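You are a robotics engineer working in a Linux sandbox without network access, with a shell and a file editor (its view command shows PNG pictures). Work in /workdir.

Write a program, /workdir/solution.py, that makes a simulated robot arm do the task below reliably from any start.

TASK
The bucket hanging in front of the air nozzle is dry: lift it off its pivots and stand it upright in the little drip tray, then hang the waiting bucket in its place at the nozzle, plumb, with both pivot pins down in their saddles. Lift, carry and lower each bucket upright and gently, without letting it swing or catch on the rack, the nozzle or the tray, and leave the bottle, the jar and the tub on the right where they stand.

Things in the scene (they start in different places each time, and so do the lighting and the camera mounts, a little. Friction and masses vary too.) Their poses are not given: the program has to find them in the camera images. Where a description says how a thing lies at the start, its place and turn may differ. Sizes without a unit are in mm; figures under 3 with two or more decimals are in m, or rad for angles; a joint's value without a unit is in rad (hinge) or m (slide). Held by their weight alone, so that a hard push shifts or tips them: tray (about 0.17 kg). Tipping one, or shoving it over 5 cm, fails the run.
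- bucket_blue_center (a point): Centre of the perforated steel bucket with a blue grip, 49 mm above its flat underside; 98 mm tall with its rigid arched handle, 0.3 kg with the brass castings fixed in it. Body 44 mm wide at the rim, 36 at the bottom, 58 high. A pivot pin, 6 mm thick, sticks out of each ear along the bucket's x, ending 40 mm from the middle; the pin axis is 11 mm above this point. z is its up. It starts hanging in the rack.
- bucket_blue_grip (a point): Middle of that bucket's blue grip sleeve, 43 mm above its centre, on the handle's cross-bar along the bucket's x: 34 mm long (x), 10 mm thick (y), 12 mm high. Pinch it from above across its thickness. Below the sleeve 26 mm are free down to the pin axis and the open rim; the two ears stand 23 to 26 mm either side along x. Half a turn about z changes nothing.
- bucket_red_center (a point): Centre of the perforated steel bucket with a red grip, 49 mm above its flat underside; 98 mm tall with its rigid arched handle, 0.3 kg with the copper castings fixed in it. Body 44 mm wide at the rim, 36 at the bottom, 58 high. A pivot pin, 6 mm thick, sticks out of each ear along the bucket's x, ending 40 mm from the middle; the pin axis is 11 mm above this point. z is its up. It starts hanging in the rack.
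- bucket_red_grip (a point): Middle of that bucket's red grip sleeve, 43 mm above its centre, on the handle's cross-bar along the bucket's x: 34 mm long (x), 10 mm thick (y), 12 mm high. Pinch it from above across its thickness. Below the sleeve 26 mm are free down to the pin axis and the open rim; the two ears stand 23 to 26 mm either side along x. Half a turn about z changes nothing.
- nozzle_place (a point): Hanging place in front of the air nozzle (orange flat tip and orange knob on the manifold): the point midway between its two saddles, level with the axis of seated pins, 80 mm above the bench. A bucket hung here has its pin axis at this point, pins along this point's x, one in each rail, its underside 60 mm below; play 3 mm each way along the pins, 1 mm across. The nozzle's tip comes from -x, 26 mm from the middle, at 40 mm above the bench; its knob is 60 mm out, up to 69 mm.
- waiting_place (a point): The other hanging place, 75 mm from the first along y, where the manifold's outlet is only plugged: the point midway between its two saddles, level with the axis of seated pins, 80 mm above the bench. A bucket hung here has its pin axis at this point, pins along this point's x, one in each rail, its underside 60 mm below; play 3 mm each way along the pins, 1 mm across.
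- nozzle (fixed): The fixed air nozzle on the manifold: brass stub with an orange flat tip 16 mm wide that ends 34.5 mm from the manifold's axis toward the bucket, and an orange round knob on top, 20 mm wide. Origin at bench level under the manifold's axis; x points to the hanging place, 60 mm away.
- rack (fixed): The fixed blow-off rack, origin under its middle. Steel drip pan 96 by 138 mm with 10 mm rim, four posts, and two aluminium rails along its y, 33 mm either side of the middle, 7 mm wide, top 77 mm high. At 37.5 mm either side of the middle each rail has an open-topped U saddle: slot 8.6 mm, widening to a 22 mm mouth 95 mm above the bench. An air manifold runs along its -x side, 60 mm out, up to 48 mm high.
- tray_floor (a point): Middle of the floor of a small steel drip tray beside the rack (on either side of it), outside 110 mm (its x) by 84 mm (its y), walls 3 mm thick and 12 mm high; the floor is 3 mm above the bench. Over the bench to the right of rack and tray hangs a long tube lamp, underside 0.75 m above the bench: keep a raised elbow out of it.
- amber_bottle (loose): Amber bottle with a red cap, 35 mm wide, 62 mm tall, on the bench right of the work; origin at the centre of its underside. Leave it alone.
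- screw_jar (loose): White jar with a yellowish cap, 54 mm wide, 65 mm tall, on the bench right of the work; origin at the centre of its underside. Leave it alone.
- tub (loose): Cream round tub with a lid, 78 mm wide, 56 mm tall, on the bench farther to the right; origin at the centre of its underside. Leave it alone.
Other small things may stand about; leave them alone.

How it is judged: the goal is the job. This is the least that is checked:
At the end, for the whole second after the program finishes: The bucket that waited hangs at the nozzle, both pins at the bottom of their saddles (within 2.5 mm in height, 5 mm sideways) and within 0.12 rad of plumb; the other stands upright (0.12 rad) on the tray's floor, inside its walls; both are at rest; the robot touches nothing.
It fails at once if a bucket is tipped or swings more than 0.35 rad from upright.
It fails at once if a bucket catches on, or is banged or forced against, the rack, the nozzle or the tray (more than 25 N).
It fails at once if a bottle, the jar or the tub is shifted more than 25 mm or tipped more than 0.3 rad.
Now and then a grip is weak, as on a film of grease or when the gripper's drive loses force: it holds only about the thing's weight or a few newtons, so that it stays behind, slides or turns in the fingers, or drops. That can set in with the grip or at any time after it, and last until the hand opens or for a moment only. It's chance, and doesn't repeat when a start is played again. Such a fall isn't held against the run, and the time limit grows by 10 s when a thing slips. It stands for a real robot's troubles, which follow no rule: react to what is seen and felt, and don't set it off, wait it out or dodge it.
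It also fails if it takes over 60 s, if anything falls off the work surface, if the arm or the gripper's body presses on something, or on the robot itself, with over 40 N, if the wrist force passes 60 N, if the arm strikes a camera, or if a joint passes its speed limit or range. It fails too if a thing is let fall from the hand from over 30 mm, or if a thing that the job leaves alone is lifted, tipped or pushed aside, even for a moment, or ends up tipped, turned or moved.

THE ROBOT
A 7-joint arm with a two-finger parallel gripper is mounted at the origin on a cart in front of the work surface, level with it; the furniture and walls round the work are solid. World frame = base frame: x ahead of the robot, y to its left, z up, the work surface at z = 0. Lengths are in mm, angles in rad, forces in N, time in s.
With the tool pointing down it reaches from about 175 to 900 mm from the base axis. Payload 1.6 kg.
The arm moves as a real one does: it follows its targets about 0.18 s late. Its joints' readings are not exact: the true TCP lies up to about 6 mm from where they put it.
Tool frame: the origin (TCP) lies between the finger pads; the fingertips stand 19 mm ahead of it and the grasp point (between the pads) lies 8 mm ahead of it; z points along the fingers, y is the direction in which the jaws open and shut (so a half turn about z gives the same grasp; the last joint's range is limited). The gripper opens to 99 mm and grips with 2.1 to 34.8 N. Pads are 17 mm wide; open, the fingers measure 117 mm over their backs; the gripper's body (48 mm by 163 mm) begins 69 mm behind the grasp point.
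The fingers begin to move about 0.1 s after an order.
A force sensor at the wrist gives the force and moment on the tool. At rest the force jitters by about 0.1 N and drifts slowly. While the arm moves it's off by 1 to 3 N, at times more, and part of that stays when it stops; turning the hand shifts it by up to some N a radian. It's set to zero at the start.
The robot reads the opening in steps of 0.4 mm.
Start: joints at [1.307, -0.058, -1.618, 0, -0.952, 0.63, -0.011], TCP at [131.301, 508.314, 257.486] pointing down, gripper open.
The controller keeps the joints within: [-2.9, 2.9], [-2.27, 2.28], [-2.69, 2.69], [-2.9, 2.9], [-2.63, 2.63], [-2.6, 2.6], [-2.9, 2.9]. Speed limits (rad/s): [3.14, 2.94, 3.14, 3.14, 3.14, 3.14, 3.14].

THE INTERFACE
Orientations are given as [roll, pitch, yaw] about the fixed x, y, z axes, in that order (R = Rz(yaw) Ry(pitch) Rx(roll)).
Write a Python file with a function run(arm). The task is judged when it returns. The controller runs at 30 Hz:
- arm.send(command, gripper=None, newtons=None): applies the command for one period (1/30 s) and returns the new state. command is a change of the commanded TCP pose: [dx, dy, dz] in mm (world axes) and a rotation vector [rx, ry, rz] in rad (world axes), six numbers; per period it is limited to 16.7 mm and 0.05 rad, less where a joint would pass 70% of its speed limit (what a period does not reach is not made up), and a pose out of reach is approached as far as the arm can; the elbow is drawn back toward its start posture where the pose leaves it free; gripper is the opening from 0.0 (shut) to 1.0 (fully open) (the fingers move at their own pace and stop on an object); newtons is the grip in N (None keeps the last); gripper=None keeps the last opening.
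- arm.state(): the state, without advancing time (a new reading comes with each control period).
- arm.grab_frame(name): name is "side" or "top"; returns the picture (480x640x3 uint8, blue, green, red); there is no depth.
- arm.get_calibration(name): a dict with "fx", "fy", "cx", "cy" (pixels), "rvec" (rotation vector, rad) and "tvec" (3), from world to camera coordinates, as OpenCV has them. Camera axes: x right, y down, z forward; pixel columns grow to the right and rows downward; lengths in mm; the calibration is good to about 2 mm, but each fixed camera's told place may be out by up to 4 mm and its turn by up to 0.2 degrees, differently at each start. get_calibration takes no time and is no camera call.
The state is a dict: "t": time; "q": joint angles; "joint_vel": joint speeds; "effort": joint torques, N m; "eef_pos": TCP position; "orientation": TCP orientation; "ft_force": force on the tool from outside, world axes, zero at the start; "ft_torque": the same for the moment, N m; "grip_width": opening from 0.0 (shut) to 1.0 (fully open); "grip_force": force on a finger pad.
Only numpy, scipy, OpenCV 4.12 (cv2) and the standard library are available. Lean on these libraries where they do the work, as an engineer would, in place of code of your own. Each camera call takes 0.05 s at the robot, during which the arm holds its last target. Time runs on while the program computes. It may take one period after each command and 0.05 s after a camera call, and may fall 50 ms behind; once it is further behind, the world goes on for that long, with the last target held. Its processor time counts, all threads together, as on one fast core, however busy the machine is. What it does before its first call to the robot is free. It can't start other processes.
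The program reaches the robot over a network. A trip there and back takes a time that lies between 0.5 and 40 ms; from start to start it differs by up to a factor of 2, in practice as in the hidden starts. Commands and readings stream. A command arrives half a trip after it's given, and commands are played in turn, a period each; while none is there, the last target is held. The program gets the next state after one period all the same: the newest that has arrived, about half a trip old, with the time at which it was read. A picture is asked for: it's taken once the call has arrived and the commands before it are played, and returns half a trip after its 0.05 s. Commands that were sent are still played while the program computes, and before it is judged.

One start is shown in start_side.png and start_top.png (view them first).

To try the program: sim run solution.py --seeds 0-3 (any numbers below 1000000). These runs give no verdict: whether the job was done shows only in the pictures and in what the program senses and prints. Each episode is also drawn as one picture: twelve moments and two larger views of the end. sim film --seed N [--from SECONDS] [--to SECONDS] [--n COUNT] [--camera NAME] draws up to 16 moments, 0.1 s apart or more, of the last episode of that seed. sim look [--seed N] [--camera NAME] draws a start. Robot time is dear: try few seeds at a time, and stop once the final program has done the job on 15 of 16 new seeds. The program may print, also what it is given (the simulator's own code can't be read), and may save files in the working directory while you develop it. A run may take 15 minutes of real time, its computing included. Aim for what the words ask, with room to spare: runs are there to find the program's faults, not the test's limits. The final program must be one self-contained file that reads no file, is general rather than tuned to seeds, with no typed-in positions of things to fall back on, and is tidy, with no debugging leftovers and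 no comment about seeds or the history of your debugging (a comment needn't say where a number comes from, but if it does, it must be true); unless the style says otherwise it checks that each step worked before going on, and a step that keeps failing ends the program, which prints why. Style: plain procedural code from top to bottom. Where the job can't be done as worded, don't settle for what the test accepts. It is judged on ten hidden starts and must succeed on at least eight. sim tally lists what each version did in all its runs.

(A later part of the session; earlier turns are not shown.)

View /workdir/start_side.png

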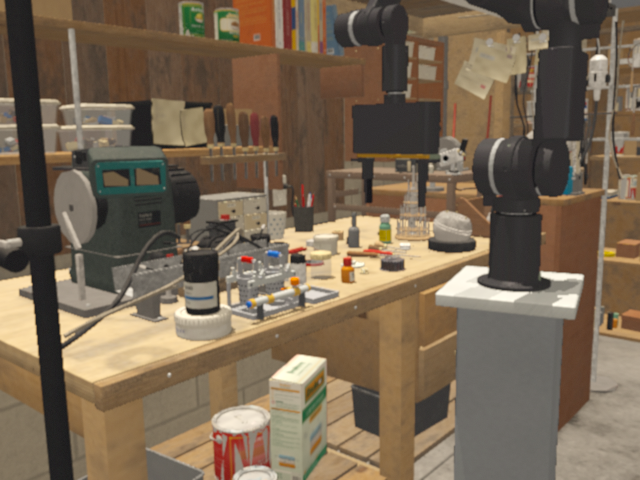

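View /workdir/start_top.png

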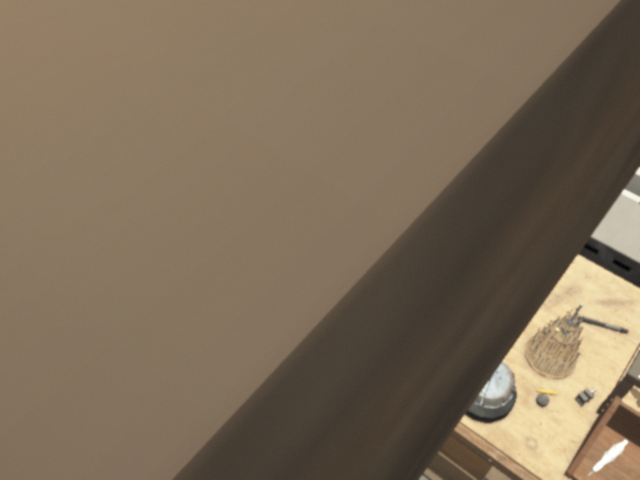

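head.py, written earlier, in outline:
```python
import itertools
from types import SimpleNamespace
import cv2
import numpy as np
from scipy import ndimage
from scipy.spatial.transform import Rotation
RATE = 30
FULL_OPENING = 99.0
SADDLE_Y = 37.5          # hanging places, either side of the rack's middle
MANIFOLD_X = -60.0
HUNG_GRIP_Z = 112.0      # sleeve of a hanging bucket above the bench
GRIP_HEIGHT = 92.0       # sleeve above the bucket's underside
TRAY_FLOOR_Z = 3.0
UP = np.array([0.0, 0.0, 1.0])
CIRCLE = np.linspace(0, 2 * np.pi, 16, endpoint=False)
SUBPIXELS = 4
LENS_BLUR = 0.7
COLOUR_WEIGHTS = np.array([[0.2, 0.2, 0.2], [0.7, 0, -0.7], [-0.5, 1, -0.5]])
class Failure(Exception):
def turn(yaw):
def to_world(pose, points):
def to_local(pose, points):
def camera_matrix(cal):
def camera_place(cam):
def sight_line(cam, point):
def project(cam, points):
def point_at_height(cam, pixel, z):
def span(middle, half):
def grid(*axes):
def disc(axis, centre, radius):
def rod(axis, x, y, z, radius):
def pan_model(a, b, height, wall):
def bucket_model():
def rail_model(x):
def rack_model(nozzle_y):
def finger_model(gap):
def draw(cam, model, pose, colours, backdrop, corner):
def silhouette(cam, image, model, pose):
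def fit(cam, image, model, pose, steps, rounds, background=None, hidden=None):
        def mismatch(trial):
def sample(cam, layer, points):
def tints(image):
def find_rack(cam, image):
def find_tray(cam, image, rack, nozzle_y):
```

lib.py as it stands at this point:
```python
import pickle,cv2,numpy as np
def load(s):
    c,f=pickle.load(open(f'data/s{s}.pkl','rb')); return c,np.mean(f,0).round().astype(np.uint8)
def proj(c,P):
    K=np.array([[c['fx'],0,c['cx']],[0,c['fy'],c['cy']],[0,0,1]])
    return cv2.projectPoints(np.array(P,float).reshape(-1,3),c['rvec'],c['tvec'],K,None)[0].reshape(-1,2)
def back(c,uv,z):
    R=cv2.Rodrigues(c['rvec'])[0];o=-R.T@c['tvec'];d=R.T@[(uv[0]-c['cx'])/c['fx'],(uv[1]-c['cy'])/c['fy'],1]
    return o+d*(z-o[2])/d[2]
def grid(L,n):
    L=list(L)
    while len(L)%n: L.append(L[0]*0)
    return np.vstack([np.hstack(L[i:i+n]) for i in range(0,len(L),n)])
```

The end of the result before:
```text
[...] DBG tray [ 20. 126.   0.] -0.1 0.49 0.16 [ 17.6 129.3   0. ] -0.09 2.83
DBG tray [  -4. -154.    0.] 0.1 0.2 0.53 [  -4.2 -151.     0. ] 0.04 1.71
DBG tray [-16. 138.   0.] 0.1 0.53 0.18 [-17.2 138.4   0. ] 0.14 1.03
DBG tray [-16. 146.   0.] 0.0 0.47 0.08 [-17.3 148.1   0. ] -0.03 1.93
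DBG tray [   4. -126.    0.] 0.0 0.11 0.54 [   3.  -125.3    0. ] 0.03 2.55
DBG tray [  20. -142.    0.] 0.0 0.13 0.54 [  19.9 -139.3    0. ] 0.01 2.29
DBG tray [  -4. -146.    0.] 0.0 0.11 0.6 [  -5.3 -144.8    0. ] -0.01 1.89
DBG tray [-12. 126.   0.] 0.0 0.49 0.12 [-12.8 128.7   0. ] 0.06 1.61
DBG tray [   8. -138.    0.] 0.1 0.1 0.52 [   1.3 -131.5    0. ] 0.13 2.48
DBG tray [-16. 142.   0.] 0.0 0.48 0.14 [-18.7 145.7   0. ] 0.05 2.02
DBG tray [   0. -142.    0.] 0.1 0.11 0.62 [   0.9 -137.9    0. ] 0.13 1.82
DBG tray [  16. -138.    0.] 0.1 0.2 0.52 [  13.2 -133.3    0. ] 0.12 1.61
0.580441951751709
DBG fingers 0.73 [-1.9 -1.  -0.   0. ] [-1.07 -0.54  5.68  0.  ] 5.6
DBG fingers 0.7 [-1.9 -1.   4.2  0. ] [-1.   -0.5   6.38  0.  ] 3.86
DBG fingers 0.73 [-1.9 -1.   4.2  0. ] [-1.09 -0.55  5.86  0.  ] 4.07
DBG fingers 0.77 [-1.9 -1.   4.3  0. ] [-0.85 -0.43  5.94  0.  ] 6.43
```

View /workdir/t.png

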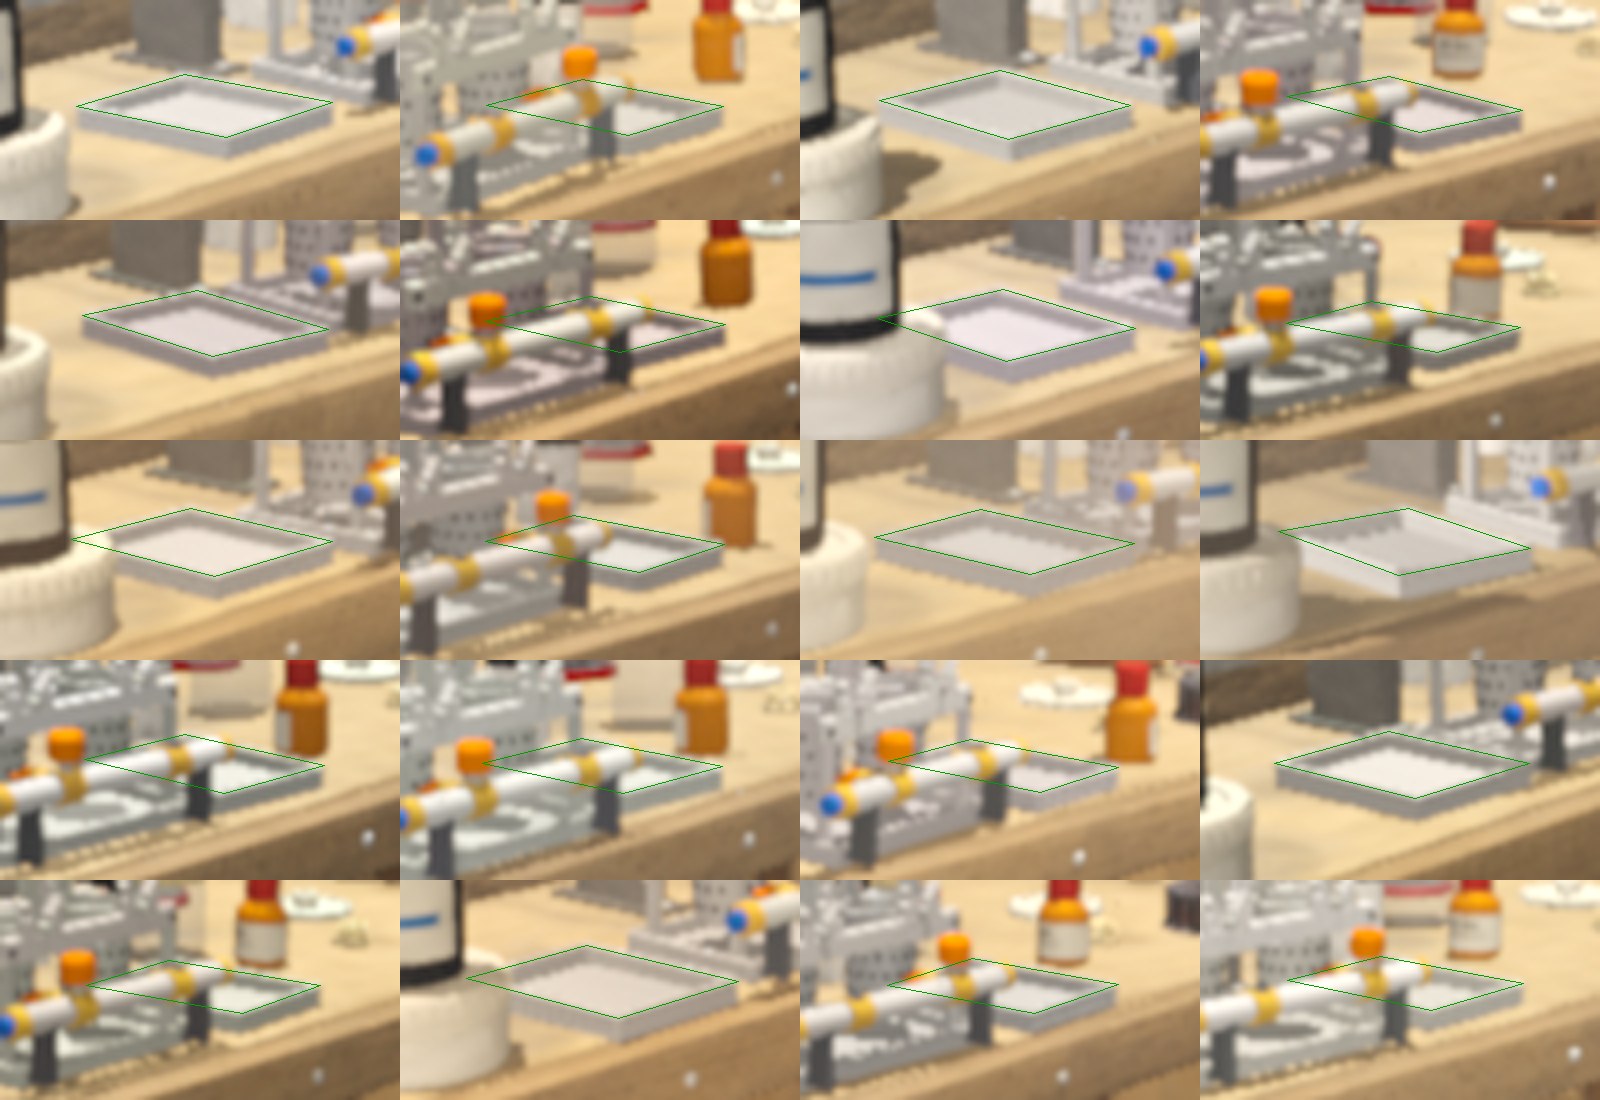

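```bash
cd /workdir; cat > mot.py <<'E'


# ------------------------------------------------------------------ motion

def step(hand, pose, gap=None, newtons=None):
    """Command a pose for one period."""
    change = pose - hand.pose
    opening = None if gap is None else gap / FULL_OPENING
    state = hand.arm.send([*change[:3], 0, 0, change[3]], opening, newtons)
    hand.pose = np.array(pose, float)
    hand.position = np.array(state["eef_pos"])
    hand.gap = state["grip_width"] * FULL_OPENING
    hand.squeeze = state["grip_force"]
    hand.forces.append(np.array(state["ft_force"]))
    hand.log.append((hand.tag,hand.pose,state)) #DBG


def hold(hand, seconds, gap=None, newtons=None):
    """Stay put; return the force at the end."""
    for _ in range(round(seconds * RATE)):
        step(hand, hand.pose, gap, newtons)
    return np.mean(hand.forces[-4:], 0)
E
cat > e1.py <<'E'
import pickle
def move(hand,goal,T,settle=.4):
    a=hand.pose;t=np.linspace(0,1,int(T*30)+1)[1:]
    for w in 10*t**3-15*t**4+6*t**5:
        step(hand,a+(goal-a)*w)
        if np.linalg.norm(hand.forces[-1])>14: raise Failure('force')
    return hold(hand,settle)
def run(arm):
    s=arm.state();hand=SimpleNamespace(arm=arm,pose=np.r_[s['eef_pos'],s['orientation'][2]],forces=[],log=[],tag='')
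    cam=camera_matrix(arm.get_calibration('side'));bg=arm.grab_frame('side');F=[]
    seen,ny,col=find_rack(cam,bg);rack=seen.copy()
    at=lambda x,y,z:np.r_[to_world(rack,[x,y,z]),rack[3]]
    def snap(): F.append((np.r_[hand.position,rack[3]],hand.gap,arm.grab_frame('side')));return F[-1][2]
    try:
        move(hand,at(-60,ny,165),2.5);O=[]
        for g in(90,70,50):
            hold(hand,.45,g);O.append(find_fingers(cam,snap(),bg,np.r_[hand.position,rack[3]],hand.gap))
        rack[:3]-=np.mean(O,0)
        move(hand,at(-60,ny,110),1);find_fingers(cam,snap(),bg,np.r_[hand.position,rack[3]],hand.gap)
        move(hand,at(-60,ny,78),1.2);snap()
        for d in (5,-5):
            hand.tag='';f0=move(hand,at(-60,ny+d,78),.5);hand.tag='knob'
            for g in np.arange(50,10,-1.5): step(hand,hand.pose,g,3)
            f=hold(hand,.4);print('knob',d,hand.gap,(f-f0)@turn(rack[3]),to_local(rack,hand.position),to_local(rack,hand.position)[1]-np.sign(d)*(hand.gap-20)/2)
            O.append(to_local(rack,hand.position)[1]-np.sign(d)*(hand.gap-20)/2)
            hand.tag='';snap();hold(hand,.4,50)
        move(hand,at(-60,ny,150),1)
    except Failure as e: print(e)
    pickle.dump((cam,bg,seen,rack,F,hand.log),open('data/e1.pkl','wb'))
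E
cat > show.py <<'E'
from head import *
import pickle,lib,sys
np.set_printoptions(precision=2,suppress=True,linewidth=200)
cam,bg,seen,rack,F,log=pickle.load(open(sys.argv[1],'rb'))
for tag,p,s in log[::int(sys.argv[2])]:
    if tag and (len(sys.argv)<4 or float(sys.argv[3])<s['t']<float(sys.argv[4])): print(tag,round(s['t'],2),to_local(rack,p[:3]),to_local(rack,s['eef_pos']),s['ft_force']@turn(rack[3]),(s['ft_torque']@turn(rack[3])*1000).round(),round(s['grip_width']*99,1),round(s['grip_force'],1))
o=project(cam,seen[:3]).astype(int)-[75,85]
cv2.imwrite('s.png',lib.grid([cv2.resize(f[2][o[1]:o[1]+115,o[0]:o[0]+150],None,fx=4,fy=4,interpolation=cv2.INTER_CUBIC) for f in F[-9:]],3))
E
cat head.py mot.py e1.py > p3.py; sim run p3.py --seeds 1; python3 show.py data/e1.pkl 2
```

View /workdir/s.png

```text
seed 1: ran (16.06 s, 0.36 s of it while the program computed)
  peaks (forces smoothed over 0.04 s; joint_speed as a share of its limit): {'wrist_N': 6.7, 'joint_speed': 0.52}
  printed:
    DBG rack [ 4.40453e+02  3.94090e+02 -5.82000e-01 -1.78000e-01] 3.599532000648291 0.011930865 [0.18645667 0.        ]
    DBG fingers 0.75 [0. 0. 0. 0.] [-1.03 -0.52  5.47  0.  ] 4.66
    DBG fingers 0.72 [-1.9 -1.  -0.   0. ] [-0.84 -0.43  5.73  0.  ] 3.57
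    DBG fingers 0.71 [-1.9 -1.   2.1  0. ] [-0.88 -0.44  5.75  0.  ] 3.87
    DBG fingers 0.72 [-0.1 -0.   6.6  0. ] [-0.88 -0.44 11.96  0.  ] 8.53
    knob 5 20.381295399515736 [ 2.15050061 -5.88511689  1.319633  ] [-60.04812555 -34.2605038   78.07875247] -34.451151500016415
    knob -5 30.750726392251813 [-2.08979469  6.1711551  -2.27191037] [-59.91793195 -40.50052575  78.2332044 ] -35.12516255512202
seed 1 drawn, picture: /workdir/pics/film_26_1.png
1 run
knob 8.96 [-60.  -32.5  78. ] [-59.97 -32.49  78.1 ] [-0.4   2.2   0.07] [15.  2. 43.] 50.1 0.0
knob 9.03 [-60.  -32.5  78. ] [-59.97 -32.47  78.12] [-0.19  2.14  0.03] [12.  3. 32.] 50.1 0.0
knob 9.09 [-60.  -32.5  78. ] [-59.96 -32.45  78.14] [-0.27  2.12  0.06] [16.  7. 33.] 49.3 0.0
knob 9.16 [-60.  -32.5  78. ] [-59.96 -32.44  78.15] [-0.19  2.11  0.16] [ 4. -2. 32.] 47.2 0.0
knob 9.22 [-60.  -32.5  78. ] [-59.96 -32.43  78.15] [-0.11  2.2   0.12] [16.  4. 26.] 44.3 0.0
knob 9.29 [-60.  -32.5  78. ] [-59.96 -32.42  78.16] [-0.41  2.36  0.13] [ 9.  7. 29.] 41.1 0.0
knob 9.36 [-60.  -32.5  78. ] [-59.96 -32.41  78.17] [-0.24  2.08  0.03] [ 9.  3. 35.] 38.3 0.0
knob 9.43 [-60.  -32.5  78. ] [-59.96 -32.41  78.17] [-0.34  2.22  0.06] [11. -3. 25.] 35.4 0.0
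knob 9.49 [-60.  -32.5  78. ] [-59.96 -32.4   78.17] [-0.28  2.25  0.1 ] [11. -3. 35.] 32.2 0.0
knob 9.56 [-60.  -32.5  78. ] [-59.96 -32.4   78.17] [-0.07  2.14  0.23] [10. -0. 35.] 29.3 0.0
knob 9.62 [-60.  -32.5  78. ] [-59.95 -32.4   78.18] [-0.16  2.1   0.22] [16. -1. 32.] 26.1 0.0
knob 9.69 [-60.  -32.5  78. ] [-60.04 -33.    78.14] [ 2.16 -1.67  0.55] [-725. -343.   65.] 23.2 1.9
knob 9.76 [-60.  -32.5  78. ] [-60.05 -34.11  78.09] [ 2.24 -4.06  1.6 ] [-1130.  -456.    73.] 20.7 3.0
knob 9.82 [-60.  -32.5  78. ] [-60.05 -34.26  78.08] [ 1.82 -3.84  1.42] [-1109.  -424.    70.] 20.4 3.0
knob 9.89 [-60.  -32.5  78. ] [-60.05 -34.26  78.08] [ 2.07 -3.87  1.51] [-1100.  -419.    67.] 20.4 3.0
knob 9.96 [-60.  -32.5  78. ] [-60.05 -34.26  78.08] [ 1.86 -3.88  1.59] [-1101.  -432.    71.] 20.4 3.0
knob 10.03 [-60.  -32.5  78. ] [-60.05 -34.26  78.08] [ 1.82 -3.86  1.39] [-1101.  -428.    65.] 20.4 3.0
knob 10.09 [-60.  -32.5  78. ] [-60.05 -34.26  78.08] [ 1.91 -3.77  1.47] [-1104.  -425.    62.] 20.4 3.0
knob 10.16 [-60.  -32.5  78. ] [-60.05 -34.26  78.08] [ 1.93 -3.97  1.41] [-1107.  -425.    66.] 20.4 3.0
knob 10.22 [-60.  -32.5  78. ] [-60.05 -34.26  78.08] [ 1.87 -3.85  1.42] [-1105.  -425.    68.] 20.4 3.0
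knob 11.62 [-60.  -42.5  78. ] [-59.91 -42.18  78.46] [-0.15  2.19 -0.1 ] [10.  5. 36.] 50.1 0.0
knob 11.68 [-60.  -42.5  78. ] [-59.93 -42.22  78.43] [ 0.06  1.99 -0.13] [16. 12. 31.] 50.1 0.0
knob 11.75 [-60.  -42.5  78. ] [-59.94 -42.26  78.39] [0.1  2.29 0.01] [ 8.  2. 29.] 49.3 0.0
knob 11.82 [-60.  -42.5  78. ] [-59.95 -42.29  78.34] [ 0.03  2.1  -0.1 ] [14.  2. 37.] 47.2 0.0
knob 11.88 [-60.  -42.5  78. ] [-59.96 -42.32  78.3 ] [-0.05  2.16 -0.08] [13.  5. 37.] 44.3 0.0
knob 11.95 [-60.  -42.5  78. ] [-59.97 -42.34  78.26] [-0.04  1.98  0.  ] [11.  2. 35.] 41.1 0.0
knob 12.02 [-60.  -42.5  78. ] [-59.97 -42.35  78.25] [ 0.11  2.06 -0.02] [ 4.  0. 30.] 38.3 0.0
knob 12.08 [-60.  -42.5  78. ] [-59.98 -42.36  78.24] [ 0.15  1.94 -0.11] [12.  4. 35.] 35.4 0.0
knob 12.15 [-60.  -42.5  78. ] [-59.93 -41.29  78.27] [-1.26  7.17 -2.57] [844. 223.  51.] 32.2 2.3
knob 12.22 [-60.  -42.5  78. ] [-59.92 -40.52  78.26] [-1.62  8.51 -2.87] [1081.  313.   51.] 30.8 3.0
knob 12.28 [-60.  -42.5  78. ] [-59.92 -40.51  78.23] [-1.83  8.29 -2.29] [1081.  324.   51.] 30.8 3.0
knob 12.35 [-60.  -42.5  78. ] [-59.92 -40.51  78.23] [-1.81  8.18 -2.19] [1079.  324.   62.] 30.8 3.0
knob 12.42 [-60.  -42.5  78. ] [-59.92 -40.51  78.23] [-1.84  8.1  -2.15] [1077.  326.   51.] 30.8 3.0
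knob 12.48 [-60.  -42.5  78. ] [-59.92 -40.51  78.23] [-1.96  8.2  -2.17] [1083.  327.   47.] 30.8 3.0
knob 12.55 [-60.  -42.5  78. ] [-59.92 -40.51  78.23] [-1.91  8.28 -2.21] [1077.  324.   54.] 30.8 3.0
knob 12.62 [-60.  -42.5  78. ] [-59.92 -40.51  78.23] [-1.81  8.26 -2.11] [1079.  325.   48.] 30.8 3.0
knob 12.68 [-60.  -42.5  78. ] [-59.92 -40.51  78.23] [-1.84  8.25 -2.24] [1077.  328.   53.] 30.8 3.0
knob 12.75 [-60.  -42.5  78. ] [-59.92 -40.5   78.23] [-2.07  8.21 -2.28] [1077.  346.   62.] 30.8 3.0
knob 12.82 [-60.  -42.5  78. ] [-59.92 -40.5   78.23] [-1.92  8.31 -2.21] [1075.  336.   58.] 30.8 3.0
knob 12.88 [-60.  -42.5  78. ] [-59.92 -40.5   78.23] [-1.91  8.23 -2.16] [1069.  331.   52.] 30.8 3.0
```

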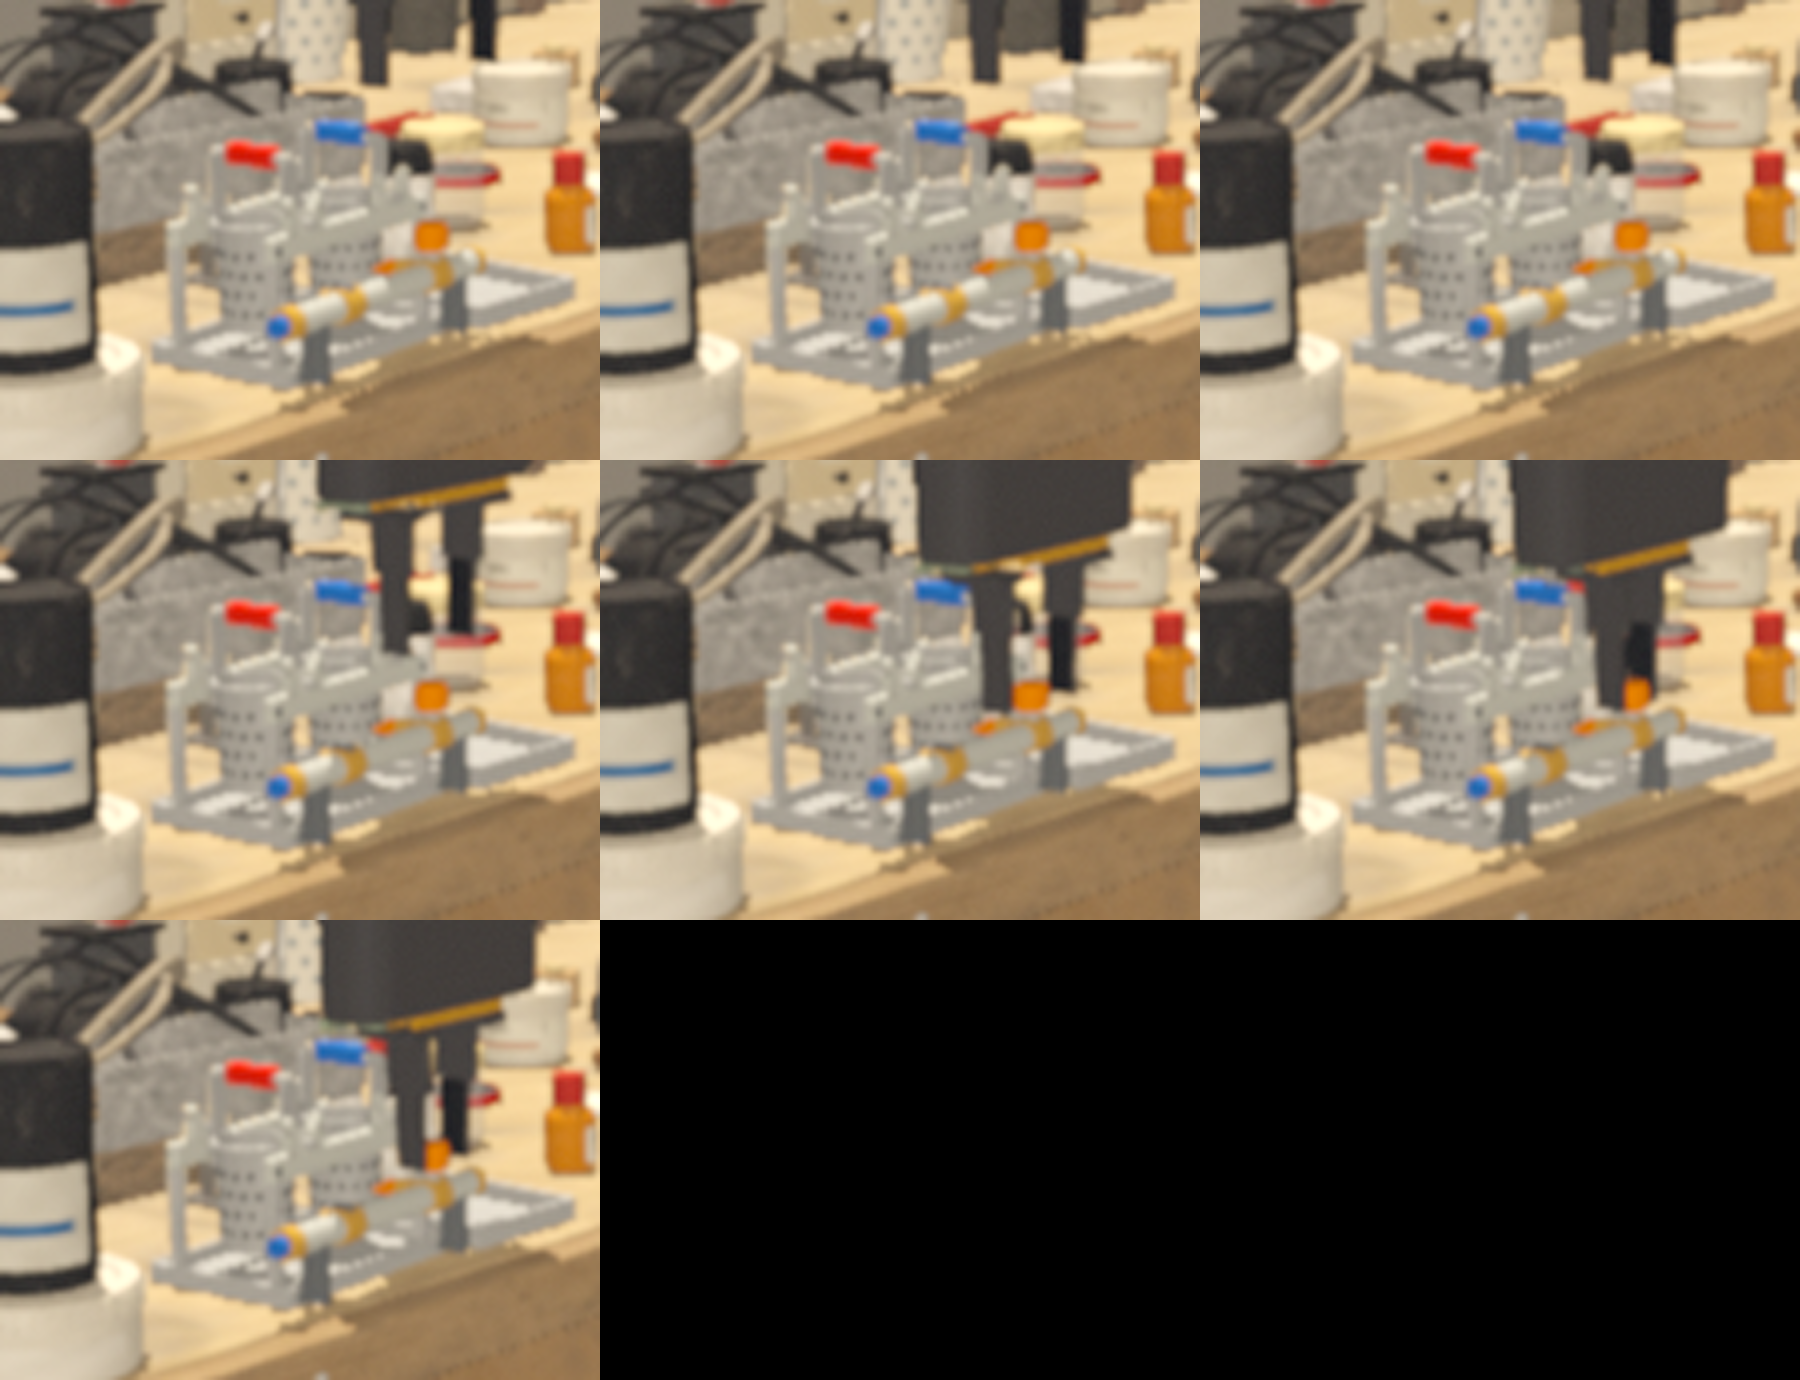

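```bash
cd /workdir; cat > c5.py <<'E'
import lib,pickle,head,vis
from head import *
np.set_printoptions(suppress=True,precision=2,linewidth=200)
cam,bg,seen,rack,F,log=pickle.load(open('data/e1.pkl','rb'))
c,F2,_=pickle.load(open('data/p2.pkl','rb'))
F=F[:5]+[(np.r_[s['eef_pos'],-.3],s['grip_width']*99,im) for s,im in F2[1:]]
def mod(g,x):
    head.FINGER_SECTIONS=[(x[0],x[1],-19),(x[2],x[3],x[8]),(x[4],x[5],x[8]),(x[6],x[7],45)];return finger_model(g)
x=np.array([7,5,8.5,9,11,14,12,16,19,-1,5.]);sw=np.cross(sight_line(cam,rack[:3]),UP)*-1
po=lambda p,x:p+np.r_[sw*x[9]+UP*x[10],0]
for it in range(15):
    H=0;b=0;E=[];S=[]
    for p,g,im in F:
        res,show=vis.setup(cam,im,mod(g,x),po(p,x),bg);f=lambda x:res(mod(g,x),po(p,x));r=f(x);w=(1+(r/12)**2)**-.5
        J=np.array([(f(x+d)-f(x-d))/2 for d in np.eye(11)])*w;H=H+J@J.T;b=b-J@(r*w);E.append(abs(r).mean());S.append(cv2.resize(show(),(600,350),interpolation=cv2.INTER_CUBIC))
    x=x+np.linalg.solve(H,b)
    if it%7==0:print(x,np.array(E))
for p,g,im in F: print(p,g);find_fingers(cam,im,bg,p,g)
cv2.imwrite('s.png',lib.grid(S,3))
E
OMP_NUM_THREADS=1 python3 c5.py
```

View /workdir/s.png

```text
[ 6.67  6.15  6.96  8.88  9.96 12.92 10.52 15.26 20.46 -1.08  5.36] [4.68 3.67 3.82 8.68 8.07 5.65 3.76 3.96 6.43]
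[ 5.94  6.86  5.55  9.34  8.99 10.08  9.38 13.17 21.92 -1.17  5.94] [2.74 3.24 3.06 4.88 5.54 3.16 2.94 3.85 3.34]
[ 5.92  6.87  5.54  9.26  8.94 10.13  9.45 13.04 21.82 -1.17  6.02] [2.77 3.26 3.09 4.93 5.5  3.17 2.96 3.99 3.34]
[374.77 367.96 164.65  -0.18] 90.10677966101693
DBG fingers 0.8 [-1.9 -1.  -0.   0. ] [-0.97 -0.49  5.35  0.  ] 2.58
[374.78 367.96 164.64  -0.18] 70.08305084745761
DBG fingers 0.78 [-1.9 -1.   2.1  0. ] [-0.83 -0.42  5.53  0.  ] 3.04
[374.78 367.96 164.64  -0.18] 50.0593220338983
DBG fingers 0.76 [-2.  -1.   4.3  0. ] [-1.08 -0.54  5.54  0.  ] 2.93
[375.9  368.55 104.43  -0.18] 50.0593220338983
DBG fingers 0.78 [-2.  -1.   6.5  0. ] [-0.9  -0.45  8.33  0.  ] 5.24
[375.82 368.47  72.21  -0.18] 50.0593220338983
DBG fingers 0.76 [-0.1 -0.   6.6  0. ] [-0.88 -0.45  8.28  0.  ] 6.08
[370.02 380.11 170.24  -0.3 ] 99.04594430992735
DBG fingers 0.82 [-1.9 -1.   2.1  0. ] [-1.29 -0.65  5.58  0.  ] 3.04
[370.05 380.1  170.23  -0.3 ] 49.344188861985465
DBG fingers 0.74 [-1.9 -1.   4.2  0. ] [-1.02 -0.52  5.82  0.  ] 2.89
[370.07 380.11 170.22  -0.3 ] 0.35756658595641644
DBG fingers 0.79 [-1.9 -1.   4.2  0. ] [-1.19 -0.6   5.97  0.  ] 3.88
[370.06 380.15 145.32  -0.3 ] 59.35605326876513
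DBG fingers 0.84 [-1.9 -1.   4.3  0. ] [-1.06 -0.54  5.45  0.  ] 3.32
```

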